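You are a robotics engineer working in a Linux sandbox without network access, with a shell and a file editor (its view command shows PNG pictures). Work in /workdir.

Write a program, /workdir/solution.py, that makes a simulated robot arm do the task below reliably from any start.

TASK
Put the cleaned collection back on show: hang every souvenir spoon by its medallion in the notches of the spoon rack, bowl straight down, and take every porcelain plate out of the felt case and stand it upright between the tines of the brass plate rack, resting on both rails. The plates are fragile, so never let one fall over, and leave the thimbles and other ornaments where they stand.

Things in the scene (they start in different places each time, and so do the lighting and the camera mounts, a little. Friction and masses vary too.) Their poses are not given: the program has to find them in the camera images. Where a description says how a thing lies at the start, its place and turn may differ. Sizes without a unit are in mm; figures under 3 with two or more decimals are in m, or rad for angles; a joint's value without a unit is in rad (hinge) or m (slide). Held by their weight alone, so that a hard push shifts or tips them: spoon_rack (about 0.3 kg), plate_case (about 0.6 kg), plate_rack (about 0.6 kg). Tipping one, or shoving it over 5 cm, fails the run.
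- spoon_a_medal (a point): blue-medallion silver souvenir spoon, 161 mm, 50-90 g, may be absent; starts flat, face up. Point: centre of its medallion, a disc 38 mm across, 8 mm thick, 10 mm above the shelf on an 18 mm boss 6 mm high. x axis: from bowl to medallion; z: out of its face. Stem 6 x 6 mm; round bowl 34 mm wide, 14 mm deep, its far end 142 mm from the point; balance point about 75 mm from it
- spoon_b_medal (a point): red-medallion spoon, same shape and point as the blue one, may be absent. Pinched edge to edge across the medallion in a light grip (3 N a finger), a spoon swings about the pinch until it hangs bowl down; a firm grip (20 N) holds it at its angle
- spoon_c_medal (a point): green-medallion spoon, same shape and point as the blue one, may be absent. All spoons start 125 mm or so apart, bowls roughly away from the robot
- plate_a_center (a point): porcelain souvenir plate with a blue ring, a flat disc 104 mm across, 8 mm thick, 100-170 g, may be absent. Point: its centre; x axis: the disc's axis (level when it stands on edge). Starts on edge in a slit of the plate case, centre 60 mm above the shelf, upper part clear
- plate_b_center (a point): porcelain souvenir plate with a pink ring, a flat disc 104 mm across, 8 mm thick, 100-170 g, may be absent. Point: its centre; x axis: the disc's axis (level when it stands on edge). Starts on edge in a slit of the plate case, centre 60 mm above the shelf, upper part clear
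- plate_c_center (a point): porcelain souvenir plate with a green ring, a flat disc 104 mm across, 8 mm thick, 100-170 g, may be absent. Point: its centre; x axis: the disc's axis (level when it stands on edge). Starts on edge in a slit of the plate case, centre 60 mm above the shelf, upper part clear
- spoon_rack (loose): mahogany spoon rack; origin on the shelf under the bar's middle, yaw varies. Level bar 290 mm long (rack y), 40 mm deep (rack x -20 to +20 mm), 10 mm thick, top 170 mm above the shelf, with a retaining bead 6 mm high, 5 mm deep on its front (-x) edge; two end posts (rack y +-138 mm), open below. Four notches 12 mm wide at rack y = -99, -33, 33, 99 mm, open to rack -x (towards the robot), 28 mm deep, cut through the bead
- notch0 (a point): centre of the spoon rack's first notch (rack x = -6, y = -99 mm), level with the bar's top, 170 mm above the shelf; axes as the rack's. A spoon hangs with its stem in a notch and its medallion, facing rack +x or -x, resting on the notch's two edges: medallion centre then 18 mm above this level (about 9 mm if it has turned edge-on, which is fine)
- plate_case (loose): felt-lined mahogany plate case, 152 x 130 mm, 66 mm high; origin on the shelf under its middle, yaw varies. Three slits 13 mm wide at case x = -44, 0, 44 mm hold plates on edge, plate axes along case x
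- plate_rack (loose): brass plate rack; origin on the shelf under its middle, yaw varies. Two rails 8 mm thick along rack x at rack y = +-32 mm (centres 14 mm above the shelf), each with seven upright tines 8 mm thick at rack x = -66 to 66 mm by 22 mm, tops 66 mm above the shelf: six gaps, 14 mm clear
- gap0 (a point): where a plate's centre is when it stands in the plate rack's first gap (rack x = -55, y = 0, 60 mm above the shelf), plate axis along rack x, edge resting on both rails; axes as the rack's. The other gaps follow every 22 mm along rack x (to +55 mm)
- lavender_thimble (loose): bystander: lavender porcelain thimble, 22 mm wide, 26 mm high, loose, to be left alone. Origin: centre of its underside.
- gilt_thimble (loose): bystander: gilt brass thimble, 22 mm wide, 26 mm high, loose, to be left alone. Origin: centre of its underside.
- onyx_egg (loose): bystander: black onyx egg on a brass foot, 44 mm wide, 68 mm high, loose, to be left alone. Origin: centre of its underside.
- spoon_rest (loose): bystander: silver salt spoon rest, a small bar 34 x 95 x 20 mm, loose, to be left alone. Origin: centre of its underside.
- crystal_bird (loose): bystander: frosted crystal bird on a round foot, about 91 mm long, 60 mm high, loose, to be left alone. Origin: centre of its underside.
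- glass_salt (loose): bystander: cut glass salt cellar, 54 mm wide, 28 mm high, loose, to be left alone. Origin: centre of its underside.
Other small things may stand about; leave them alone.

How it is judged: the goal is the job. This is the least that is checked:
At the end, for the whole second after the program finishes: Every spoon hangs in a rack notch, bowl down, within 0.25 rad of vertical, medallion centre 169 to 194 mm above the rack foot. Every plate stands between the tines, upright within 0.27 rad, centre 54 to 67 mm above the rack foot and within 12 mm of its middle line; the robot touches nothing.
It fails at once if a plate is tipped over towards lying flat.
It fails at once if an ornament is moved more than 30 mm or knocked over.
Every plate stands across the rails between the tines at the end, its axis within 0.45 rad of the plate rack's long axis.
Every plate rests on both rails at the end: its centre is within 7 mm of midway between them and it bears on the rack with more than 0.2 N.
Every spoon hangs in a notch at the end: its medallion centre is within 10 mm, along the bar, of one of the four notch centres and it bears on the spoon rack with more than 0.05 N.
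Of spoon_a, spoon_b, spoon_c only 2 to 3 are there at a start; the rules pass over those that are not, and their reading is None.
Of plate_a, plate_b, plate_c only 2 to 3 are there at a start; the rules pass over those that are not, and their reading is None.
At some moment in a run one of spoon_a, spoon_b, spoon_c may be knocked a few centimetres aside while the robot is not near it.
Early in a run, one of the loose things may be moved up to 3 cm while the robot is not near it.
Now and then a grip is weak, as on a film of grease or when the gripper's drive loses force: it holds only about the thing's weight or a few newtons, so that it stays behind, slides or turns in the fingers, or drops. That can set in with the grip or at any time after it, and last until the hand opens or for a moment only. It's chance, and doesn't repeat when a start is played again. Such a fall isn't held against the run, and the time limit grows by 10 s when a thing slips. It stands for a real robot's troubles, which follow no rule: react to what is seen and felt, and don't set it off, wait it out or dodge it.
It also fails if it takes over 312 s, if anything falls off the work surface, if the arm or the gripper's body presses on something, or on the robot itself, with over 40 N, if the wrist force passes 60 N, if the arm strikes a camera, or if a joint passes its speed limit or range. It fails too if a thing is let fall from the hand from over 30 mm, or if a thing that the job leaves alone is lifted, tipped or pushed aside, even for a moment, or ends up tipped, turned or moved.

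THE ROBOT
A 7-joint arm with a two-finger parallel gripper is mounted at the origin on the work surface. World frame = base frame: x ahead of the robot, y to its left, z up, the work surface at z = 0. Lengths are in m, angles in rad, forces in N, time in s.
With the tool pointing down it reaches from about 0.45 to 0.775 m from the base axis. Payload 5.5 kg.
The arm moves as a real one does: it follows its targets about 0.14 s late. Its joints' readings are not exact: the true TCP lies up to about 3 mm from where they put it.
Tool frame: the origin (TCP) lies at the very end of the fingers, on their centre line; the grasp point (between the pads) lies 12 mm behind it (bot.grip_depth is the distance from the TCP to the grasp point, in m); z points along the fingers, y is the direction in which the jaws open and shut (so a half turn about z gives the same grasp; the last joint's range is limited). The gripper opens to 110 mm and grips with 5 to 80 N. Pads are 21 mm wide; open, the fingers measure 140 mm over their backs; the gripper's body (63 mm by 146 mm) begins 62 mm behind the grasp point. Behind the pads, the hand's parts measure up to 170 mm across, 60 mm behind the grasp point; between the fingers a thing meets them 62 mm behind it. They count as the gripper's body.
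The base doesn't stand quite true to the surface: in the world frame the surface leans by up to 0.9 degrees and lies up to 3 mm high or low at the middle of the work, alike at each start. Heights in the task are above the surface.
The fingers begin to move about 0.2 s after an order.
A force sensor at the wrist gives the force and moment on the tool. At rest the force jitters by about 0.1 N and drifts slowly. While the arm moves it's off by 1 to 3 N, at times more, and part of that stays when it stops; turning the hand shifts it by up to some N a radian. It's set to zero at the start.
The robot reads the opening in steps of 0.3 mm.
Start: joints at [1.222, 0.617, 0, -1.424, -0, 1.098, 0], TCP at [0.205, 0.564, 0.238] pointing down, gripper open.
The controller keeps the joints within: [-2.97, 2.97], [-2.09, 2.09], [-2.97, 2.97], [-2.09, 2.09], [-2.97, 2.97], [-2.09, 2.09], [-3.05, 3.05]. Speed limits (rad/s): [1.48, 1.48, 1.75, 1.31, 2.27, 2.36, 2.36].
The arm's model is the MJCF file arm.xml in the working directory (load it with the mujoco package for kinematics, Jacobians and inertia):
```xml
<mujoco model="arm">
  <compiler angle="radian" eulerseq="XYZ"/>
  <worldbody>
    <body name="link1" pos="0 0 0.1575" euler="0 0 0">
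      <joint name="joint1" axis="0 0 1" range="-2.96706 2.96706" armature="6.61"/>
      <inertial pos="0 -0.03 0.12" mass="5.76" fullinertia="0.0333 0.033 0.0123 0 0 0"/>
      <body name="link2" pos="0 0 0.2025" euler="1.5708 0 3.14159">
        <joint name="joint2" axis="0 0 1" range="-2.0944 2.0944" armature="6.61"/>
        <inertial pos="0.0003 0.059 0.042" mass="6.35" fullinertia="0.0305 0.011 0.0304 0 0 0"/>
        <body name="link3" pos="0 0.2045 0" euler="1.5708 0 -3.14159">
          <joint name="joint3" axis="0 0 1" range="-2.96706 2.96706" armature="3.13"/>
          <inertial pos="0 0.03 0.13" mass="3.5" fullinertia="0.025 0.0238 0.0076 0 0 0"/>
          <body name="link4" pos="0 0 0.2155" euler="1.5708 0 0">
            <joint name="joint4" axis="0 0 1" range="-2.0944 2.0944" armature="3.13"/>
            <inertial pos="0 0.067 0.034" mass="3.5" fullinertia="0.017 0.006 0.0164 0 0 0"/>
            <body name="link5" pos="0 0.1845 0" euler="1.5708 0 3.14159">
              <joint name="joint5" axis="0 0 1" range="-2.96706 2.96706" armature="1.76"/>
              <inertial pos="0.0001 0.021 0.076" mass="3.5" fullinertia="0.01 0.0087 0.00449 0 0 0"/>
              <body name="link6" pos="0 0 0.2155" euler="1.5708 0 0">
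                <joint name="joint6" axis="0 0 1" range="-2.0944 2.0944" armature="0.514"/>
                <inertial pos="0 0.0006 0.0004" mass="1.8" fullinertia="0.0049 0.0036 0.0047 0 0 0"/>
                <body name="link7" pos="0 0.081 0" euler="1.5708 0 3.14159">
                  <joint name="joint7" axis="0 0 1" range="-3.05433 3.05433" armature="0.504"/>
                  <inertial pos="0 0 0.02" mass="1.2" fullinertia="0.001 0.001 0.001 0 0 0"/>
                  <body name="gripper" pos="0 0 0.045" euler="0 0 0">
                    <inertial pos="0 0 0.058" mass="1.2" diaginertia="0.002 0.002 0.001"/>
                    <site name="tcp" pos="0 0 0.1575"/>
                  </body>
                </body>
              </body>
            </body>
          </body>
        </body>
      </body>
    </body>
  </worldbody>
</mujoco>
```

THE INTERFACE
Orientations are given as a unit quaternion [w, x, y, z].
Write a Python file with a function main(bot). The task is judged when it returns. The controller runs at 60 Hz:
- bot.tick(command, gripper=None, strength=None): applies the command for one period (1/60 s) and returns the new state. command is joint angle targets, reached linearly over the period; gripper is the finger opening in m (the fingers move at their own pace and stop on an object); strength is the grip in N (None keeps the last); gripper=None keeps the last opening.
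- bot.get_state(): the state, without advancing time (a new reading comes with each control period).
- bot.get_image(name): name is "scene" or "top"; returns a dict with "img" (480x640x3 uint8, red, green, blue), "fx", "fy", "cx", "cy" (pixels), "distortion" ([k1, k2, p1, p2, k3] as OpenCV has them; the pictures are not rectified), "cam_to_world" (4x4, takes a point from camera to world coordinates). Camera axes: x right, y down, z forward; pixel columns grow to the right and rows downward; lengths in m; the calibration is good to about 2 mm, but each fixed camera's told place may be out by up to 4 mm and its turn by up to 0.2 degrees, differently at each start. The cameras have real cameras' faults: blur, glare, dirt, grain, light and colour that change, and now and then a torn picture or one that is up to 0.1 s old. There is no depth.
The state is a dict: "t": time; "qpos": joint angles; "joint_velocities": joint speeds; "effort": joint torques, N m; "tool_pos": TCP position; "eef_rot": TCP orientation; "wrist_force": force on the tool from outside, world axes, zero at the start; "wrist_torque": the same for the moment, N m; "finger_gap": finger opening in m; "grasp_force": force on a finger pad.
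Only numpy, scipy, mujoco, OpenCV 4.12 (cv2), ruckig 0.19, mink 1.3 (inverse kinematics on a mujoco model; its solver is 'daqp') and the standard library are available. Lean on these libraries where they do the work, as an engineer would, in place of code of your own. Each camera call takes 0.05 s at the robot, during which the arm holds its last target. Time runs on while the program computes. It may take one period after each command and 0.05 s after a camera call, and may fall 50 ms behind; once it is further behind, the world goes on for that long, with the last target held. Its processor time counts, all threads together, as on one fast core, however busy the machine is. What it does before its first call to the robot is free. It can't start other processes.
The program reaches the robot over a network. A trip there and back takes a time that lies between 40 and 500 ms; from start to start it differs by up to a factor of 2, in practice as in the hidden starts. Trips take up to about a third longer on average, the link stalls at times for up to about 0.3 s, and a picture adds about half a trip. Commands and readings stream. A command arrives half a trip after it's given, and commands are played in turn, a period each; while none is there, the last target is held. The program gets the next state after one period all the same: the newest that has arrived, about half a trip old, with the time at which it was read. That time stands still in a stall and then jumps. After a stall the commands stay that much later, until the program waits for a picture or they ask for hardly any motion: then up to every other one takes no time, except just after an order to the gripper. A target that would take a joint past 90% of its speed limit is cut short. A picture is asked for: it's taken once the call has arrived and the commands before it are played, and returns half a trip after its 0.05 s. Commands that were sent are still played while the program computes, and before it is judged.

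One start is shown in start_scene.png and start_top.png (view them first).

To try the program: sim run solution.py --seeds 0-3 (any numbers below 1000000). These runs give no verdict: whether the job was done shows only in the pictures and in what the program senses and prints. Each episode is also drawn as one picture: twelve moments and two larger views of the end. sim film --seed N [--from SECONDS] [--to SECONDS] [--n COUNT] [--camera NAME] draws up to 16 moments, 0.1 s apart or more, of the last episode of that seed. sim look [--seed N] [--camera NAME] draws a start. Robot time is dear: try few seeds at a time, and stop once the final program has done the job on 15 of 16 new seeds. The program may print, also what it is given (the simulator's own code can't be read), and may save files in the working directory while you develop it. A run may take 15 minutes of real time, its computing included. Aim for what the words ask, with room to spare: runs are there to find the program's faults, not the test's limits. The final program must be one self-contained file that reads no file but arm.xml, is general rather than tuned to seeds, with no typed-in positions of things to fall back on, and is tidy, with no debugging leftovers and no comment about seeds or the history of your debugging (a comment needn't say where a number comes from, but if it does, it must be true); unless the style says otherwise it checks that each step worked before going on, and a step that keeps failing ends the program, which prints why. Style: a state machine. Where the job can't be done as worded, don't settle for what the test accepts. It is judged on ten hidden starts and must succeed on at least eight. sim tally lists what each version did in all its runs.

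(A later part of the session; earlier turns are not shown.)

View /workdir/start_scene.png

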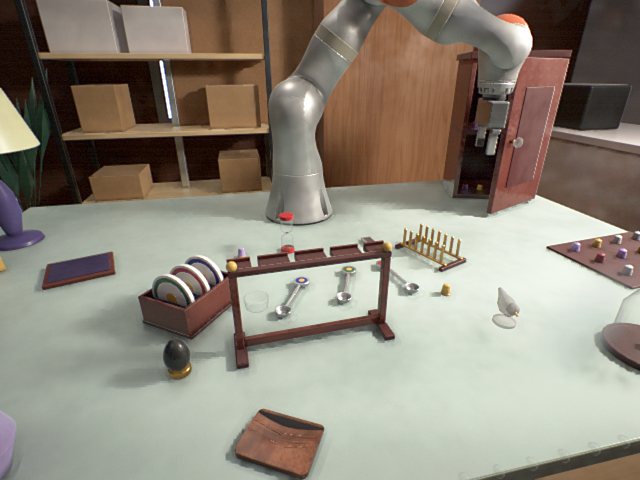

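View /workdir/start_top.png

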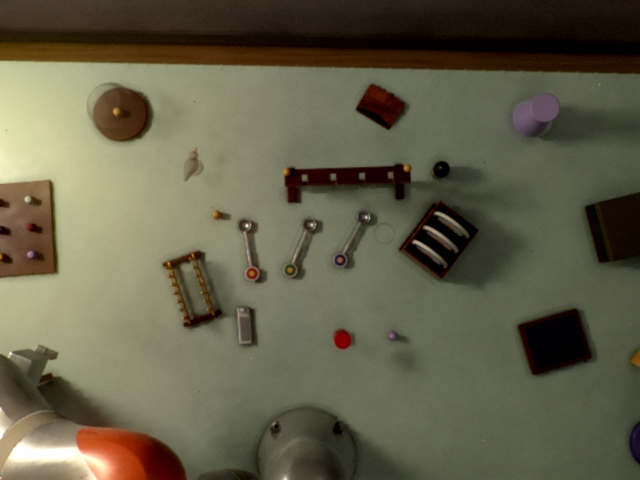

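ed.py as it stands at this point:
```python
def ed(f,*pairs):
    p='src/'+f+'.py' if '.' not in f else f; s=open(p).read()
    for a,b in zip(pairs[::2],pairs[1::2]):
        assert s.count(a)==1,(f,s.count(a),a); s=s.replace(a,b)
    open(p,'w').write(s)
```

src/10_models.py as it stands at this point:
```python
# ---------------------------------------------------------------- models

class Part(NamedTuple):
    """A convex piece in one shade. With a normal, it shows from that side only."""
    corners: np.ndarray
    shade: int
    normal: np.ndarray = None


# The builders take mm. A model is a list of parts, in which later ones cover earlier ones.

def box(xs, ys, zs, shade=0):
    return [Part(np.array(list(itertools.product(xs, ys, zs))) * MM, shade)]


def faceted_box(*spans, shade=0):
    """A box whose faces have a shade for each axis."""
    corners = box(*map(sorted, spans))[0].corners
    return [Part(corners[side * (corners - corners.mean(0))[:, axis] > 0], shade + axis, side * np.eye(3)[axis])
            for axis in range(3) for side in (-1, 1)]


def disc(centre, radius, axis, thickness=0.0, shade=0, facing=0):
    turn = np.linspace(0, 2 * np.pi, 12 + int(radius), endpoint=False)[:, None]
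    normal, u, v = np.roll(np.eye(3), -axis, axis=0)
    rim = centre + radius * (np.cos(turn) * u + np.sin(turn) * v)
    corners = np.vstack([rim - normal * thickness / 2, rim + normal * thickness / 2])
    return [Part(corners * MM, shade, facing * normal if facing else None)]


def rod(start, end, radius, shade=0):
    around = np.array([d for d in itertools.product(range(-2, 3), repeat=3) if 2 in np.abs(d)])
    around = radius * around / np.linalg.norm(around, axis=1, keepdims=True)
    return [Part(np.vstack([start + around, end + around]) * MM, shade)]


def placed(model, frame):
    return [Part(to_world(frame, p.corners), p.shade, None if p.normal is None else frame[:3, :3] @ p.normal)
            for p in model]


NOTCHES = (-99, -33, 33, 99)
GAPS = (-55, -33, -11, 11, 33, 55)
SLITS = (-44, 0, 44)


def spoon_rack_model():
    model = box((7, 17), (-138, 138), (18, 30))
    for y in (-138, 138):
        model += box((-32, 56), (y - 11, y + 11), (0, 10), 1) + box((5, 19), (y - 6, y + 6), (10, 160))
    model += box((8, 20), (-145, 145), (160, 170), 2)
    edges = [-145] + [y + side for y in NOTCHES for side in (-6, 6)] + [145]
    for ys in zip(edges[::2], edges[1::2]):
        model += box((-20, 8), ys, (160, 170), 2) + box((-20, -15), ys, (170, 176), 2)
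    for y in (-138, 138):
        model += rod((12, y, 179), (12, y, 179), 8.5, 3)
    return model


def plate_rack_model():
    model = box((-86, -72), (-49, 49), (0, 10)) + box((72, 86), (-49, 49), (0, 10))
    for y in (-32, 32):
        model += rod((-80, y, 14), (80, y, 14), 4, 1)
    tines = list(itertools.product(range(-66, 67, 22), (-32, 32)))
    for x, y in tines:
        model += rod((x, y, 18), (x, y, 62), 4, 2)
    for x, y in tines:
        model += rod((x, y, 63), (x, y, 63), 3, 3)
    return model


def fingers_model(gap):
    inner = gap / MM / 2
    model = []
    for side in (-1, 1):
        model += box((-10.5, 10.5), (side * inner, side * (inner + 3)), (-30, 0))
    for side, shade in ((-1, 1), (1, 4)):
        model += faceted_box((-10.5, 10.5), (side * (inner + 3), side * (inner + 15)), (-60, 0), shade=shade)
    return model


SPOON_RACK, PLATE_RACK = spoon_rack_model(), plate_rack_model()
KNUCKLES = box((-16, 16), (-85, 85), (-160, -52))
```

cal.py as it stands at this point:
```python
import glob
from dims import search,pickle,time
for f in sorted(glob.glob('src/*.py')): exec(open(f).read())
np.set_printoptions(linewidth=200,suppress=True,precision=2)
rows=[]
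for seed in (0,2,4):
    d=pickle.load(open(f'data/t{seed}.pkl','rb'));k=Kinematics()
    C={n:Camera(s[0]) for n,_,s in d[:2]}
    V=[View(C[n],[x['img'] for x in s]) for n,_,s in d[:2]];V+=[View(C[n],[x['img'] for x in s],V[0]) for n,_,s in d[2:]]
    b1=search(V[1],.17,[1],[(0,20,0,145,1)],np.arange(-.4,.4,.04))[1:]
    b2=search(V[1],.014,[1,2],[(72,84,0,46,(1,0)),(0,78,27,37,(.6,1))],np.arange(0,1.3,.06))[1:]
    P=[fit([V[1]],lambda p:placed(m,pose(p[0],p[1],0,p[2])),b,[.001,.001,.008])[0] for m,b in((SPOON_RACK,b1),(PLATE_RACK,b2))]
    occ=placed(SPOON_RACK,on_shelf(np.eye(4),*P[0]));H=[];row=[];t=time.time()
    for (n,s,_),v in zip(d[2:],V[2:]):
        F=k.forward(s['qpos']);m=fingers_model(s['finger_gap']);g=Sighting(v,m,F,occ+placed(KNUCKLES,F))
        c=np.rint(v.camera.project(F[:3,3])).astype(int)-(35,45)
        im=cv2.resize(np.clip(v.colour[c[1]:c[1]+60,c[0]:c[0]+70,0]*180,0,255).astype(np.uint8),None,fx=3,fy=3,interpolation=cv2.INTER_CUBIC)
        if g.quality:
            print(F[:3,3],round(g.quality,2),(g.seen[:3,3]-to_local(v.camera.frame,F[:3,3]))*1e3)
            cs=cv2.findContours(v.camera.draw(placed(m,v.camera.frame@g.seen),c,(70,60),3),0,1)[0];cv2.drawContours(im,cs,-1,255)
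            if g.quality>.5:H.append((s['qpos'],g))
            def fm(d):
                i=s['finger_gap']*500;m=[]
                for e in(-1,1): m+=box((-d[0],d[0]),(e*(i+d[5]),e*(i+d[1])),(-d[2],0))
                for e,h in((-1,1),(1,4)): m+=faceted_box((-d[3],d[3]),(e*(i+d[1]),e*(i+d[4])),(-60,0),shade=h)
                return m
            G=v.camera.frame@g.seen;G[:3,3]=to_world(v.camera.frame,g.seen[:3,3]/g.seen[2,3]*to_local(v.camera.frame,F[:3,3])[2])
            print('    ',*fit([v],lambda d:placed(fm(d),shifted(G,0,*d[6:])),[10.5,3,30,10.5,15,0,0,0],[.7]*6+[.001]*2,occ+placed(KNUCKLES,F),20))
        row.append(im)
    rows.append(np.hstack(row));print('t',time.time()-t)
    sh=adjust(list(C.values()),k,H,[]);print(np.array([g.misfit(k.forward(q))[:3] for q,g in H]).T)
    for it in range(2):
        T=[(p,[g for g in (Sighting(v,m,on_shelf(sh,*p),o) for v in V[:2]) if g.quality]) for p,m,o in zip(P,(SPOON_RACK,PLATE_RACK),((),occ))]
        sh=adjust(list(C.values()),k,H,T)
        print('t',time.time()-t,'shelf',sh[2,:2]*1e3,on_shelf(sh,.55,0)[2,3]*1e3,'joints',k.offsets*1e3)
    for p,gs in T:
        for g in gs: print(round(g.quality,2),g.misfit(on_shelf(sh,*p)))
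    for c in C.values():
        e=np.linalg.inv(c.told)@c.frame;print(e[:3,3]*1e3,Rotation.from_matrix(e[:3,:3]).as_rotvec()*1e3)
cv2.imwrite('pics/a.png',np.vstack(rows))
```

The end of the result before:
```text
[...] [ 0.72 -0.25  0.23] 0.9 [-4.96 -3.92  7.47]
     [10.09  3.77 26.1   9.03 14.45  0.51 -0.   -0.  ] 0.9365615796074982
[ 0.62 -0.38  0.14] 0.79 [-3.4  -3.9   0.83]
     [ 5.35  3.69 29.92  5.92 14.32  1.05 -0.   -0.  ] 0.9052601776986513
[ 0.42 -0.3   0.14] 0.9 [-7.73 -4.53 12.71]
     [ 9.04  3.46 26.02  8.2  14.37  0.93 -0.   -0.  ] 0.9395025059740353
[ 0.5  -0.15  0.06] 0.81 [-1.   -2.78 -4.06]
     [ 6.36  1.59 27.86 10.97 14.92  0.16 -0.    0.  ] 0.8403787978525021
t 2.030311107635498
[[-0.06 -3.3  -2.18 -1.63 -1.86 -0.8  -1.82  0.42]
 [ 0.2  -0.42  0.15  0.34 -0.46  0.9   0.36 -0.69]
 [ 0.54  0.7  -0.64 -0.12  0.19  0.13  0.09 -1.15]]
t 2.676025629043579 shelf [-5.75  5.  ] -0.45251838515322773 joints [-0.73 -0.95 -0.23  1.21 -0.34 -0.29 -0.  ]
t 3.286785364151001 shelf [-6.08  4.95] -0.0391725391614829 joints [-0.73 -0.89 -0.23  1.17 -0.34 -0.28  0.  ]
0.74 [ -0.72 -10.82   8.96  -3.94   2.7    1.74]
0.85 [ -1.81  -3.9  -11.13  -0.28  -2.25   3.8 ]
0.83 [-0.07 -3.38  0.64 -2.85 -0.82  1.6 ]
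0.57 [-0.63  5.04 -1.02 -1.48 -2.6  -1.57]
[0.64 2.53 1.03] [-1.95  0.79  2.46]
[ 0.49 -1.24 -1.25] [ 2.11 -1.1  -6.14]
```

```bash
cd /workdir; python - <<'E'
from ed import ed
ed('10_models','(side * inner, side * (inner + 3)), (-30, 0))','(side * (inner + 0.6), side * (inner + 3.5)), (-26, 0))','faceted_box((-10.5, 10.5), (side * (inner + 3), side * (inner + 15))','faceted_box((-9.5, 9.5), (side * (inner + 3.5), side * (inner + 14.3))')
s=open('cal.py').read()
a=s.index("            def fm(d)");b=s.index("        row.append(im)")
s=s[:a]+s[b:]
s=s.replace("for g in gs: print(round(g.quality,2),g.misfit(on_shelf(sh,*p)))","""for g in gs:
            F=on_shelf(sh,*p);G=g.camera.frame@g.seen
            print(round(g.quality,2),g.misfit(F),'px',g.camera.project(G[:3,3])-g.camera.project(F[:3,3]),'rem',g.remainder*1e3,'sd',np.sqrt(np.diag(np.linalg.inv(g.weight.T@g.weight)))*1e3)""")
open('cal.py','w').write(s)
E
export OMP_NUM_THREADS=1 OPENBLAS_NUM_THREADS=1;python cal.py
```

```text
[0.42 0.42 0.14] 0.49 [ 0.05 -6.66 -5.13]
[0.6  0.42 0.14] 0.92 [ 0.17 -6.41 -2.41]
[0.72 0.22 0.23] 0.91 [-1.51 -5.98 -2.48]
[0.72 0.05 0.23] 0.91 [-2.25 -5.82 -1.49]
[ 0.72 -0.25  0.23] 0.86 [-2.83 -5.64 -3.97]
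[ 0.62 -0.38  0.14] 0.87 [-1.17 -6.2  -6.21]
[ 0.42 -0.3   0.14] 0.79 [-0.69 -6.01 -9.44]
[ 0.5  -0.15  0.06] 0.82 [-2.43 -5.86 -2.43]
[0.5  0.15 0.06] 0.88 [-0.03 -5.97  0.21]
t 0.5459167957305908
[[-0.24 -0.28 -0.57  0.19  0.62  0.77 -0.16 -0.45]
 [-0.52  0.58  0.47  0.28 -0.19  0.59 -0.1  -0.94]
 [-0.12 -0.16  0.14 -0.17 -0.27  0.55  0.29  0.58]]
t 1.1628508567810059 shelf [-2.26  5.71] 0.8392427081593771 joints [-1.88 -0.75 -0.42  1.64 -0.64 -0.52  0.  ]
t 1.7102510929107666 shelf [-3.31  6.34] 0.44367193056109744 joints [-1.89 -0.74 -0.41  1.67 -0.64 -0.54 -0.  ]
0.73 [ 0.41  8.02  0.66 -0.95  7.   -0.07] px [-1.52 -0.92] rem [  1.43  -0.12  -0.65   8.91 -21.16  -4.58] sd [5.37 1.51 4.94 3.91 3.79 3.38]
0.85 [ 0.31  4.56  6.84 -1.36  1.53  0.93] px [0.67 0.69] rem [-0.08 -0.71 -0.02  3.2   0.38 -7.79] sd [ 2.74  1.41 15.67  3.23  3.51  3.48]
0.78 [ 2.03 20.19 -1.28  0.42  4.74 -5.6 ] px [-2.94 -0.83] rem [-1.15  2.36 -1.21  0.59 -0.17  6.33] sd [4.67 8.57 4.98 4.3  4.72 6.55]
0.57 [  2.4  -10.01  14.47   0.18   4.77   0.01] px [1.93 1.8 ] rem [-0.19 -0.01 -0.15  7.64 12.95 -3.41] sd [ 2.47  4.58 15.74  4.41  7.8   8.19]
[1.39 2.88 2.38] [-3.66 -0.55  0.78]
[ 2.16  0.52 -0.36] [-0.32  0.92 -6.5 ]
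[0.42 0.42 0.14] 0.83 [-1.76 -0.13 -8.58]
[0.6  0.42 0.14] 0.93 [ 2.32 -1.34  1.74]
[0.72 0.22 0.23] 0.9 [ 0.01 -1.02  0.07]
[0.72 0.05 0.23] 0.94 [-0.   -0.55  2.55]
[ 0.72 -0.25  0.23] 0.94 [-1.14  0.13  1.61]
[ 0.62 -0.38  0.14] 0.89 [ 1.85  0.68 -3.84]
[ 0.42 -0.3   0.14] 0.92 [-1.18  0.86  2.72]
[ 0.5  -0.15  0.06] 0.95 [ 0.23  0.67 -0.64]
t 0.3658730983734131
[[ 0.93 -0.34 -0.21 -0.52 -0.24  0.52 -0.35  0.05]
 [-1.01  0.09  0.74  0.12 -0.03 -0.39  0.78 -0.21]
 [ 0.37  0.1  -0.38  0.16  0.59 -1.25  0.13 -0.06]]
t 0.9614882469177246 shelf [-1.93  4.66] 2.591696207045975 joints [-1.06 -0.16 -0.49  1.32 -0.41 -0.26  0.  ]
t 1.6513679027557373 shelf [-2.35  6.08] 1.9429005885054635 joints [-1.06 -0.18 -0.48  1.34 -0.41 -0.27 -0.  ]
0.77 [ 1.01  7.12 -0.49 -0.32  6.25 -0.02] px [-1.45 -0.94] rem [  1.53  -0.05  -0.35   5.58 -17.3   -2.68] sd [5.82 2.23 4.86 3.95 3.93 3.37]
0.84 [ 0.99  1.48  8.28 -1.22  2.62  1.45] px [0.38 1.14] rem [ 0.01 -0.81  0.85  3.04 -0.96 -8.  ] sd [ 2.58  1.39 15.89  3.24  3.53  3.53]
0.83 [ 3.96 15.83 -0.14 -1.33  7.15 -2.9 ] px [-2.49 -0.78] rem [-0.29  2.15 -1.06  3.69 -1.01  4.55] sd [2.11 9.69 4.9  4.38 5.21 6.92]
0.5 [ 1.67 -9.32 10.01 -0.74  3.18  0.76] px [1.51 1.68] rem [ 0.59  0.79 -3.61  5.68 14.62  2.55] sd [ 3.37  3.17 16.07  4.87  8.48  9.71]
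[ 0.35 -0.14 -0.47] [ 0.29 -1.58  3.18]
[ 1.57  0.7  -0.36] [-0.7   0.4  -4.68]
[0.42 0.42 0.14] 0.68 [-3.53 -5.1  -9.52]
[0.6  0.42 0.14] 0.9 [ 4.96 -5.42  9.44]
[0.72 0.22 0.23] 0.89 [ 0.35 -4.99  2.78]
[0.72 0.05 0.23] 0.95 [-0.88 -4.4   2.35]
[ 0.72 -0.25  0.23] 0.93 [-1.87 -4.02 -1.31]
[ 0.62 -0.38  0.14] 0.89 [-0.68 -4.1  -4.73]
[ 0.42 -0.3   0.14] 0.93 [-3.02 -4.02 -0.1 ]
[ 0.5  -0.15  0.06] 0.88 [-0.63 -3.65 -8.25]
t 0.4350442886352539
[[ 0.72 -1.48 -0.86 -0.79 -0.05  0.28 -0.3   0.68]
 [-0.22 -0.1   0.44  0.19 -0.49  0.48  0.22 -0.16]
 [ 1.17 -0.04 -0.41  0.23  0.14 -0.2   0.29 -0.85]]
t 0.9939868450164795 shelf [-6.13  5.54] -0.07833292713945372 joints [-0.64 -0.78 -0.35  1.28 -0.26 -0.14 -0.  ]
t 1.4865036010742188 shelf [-6.79  5.87] -0.012742457388296557 joints [-0.64 -0.75 -0.36  1.26 -0.26 -0.13  0.  ]
0.74 [ -0.66 -10.81   7.88  -4.12   3.27   1.85] px [1.76 0.79] rem [  1.93  -0.1   -0.43  10.39 -22.48  -3.55] sd [5.58 1.08 4.84 4.12 3.85 3.42]
0.84 [-1.19 -4.78 -9.93 -0.39 -1.77  4.08] px [-1.2  -1.32] rem [-0.04 -0.72  1.67  3.03 -2.06 -6.15] sd [ 2.82  1.   15.93  3.26  3.54  3.59]
0.83 [ 0.14 -3.3  -0.06 -2.66 -0.68  0.95] px [0.42 0.07] rem [-0.38  1.13 -0.59 11.68  0.97  0.05] sd [3.76 8.77 4.87 4.45 4.93 7.03]
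0.57 [-0.58  3.88 -1.41 -1.36 -2.51 -0.82] px [-0.22 -0.69] rem [-0.52 -0.44  2.08  5.38 13.37 -2.15] sd [ 2.48  3.07 16.03  4.76  8.08  8.91]
[0.41 2.38 1.32] [-1.8   1.    1.65]
[ 0.52 -1.22 -1.13] [ 1.91 -1.3  -6.4 ]
```

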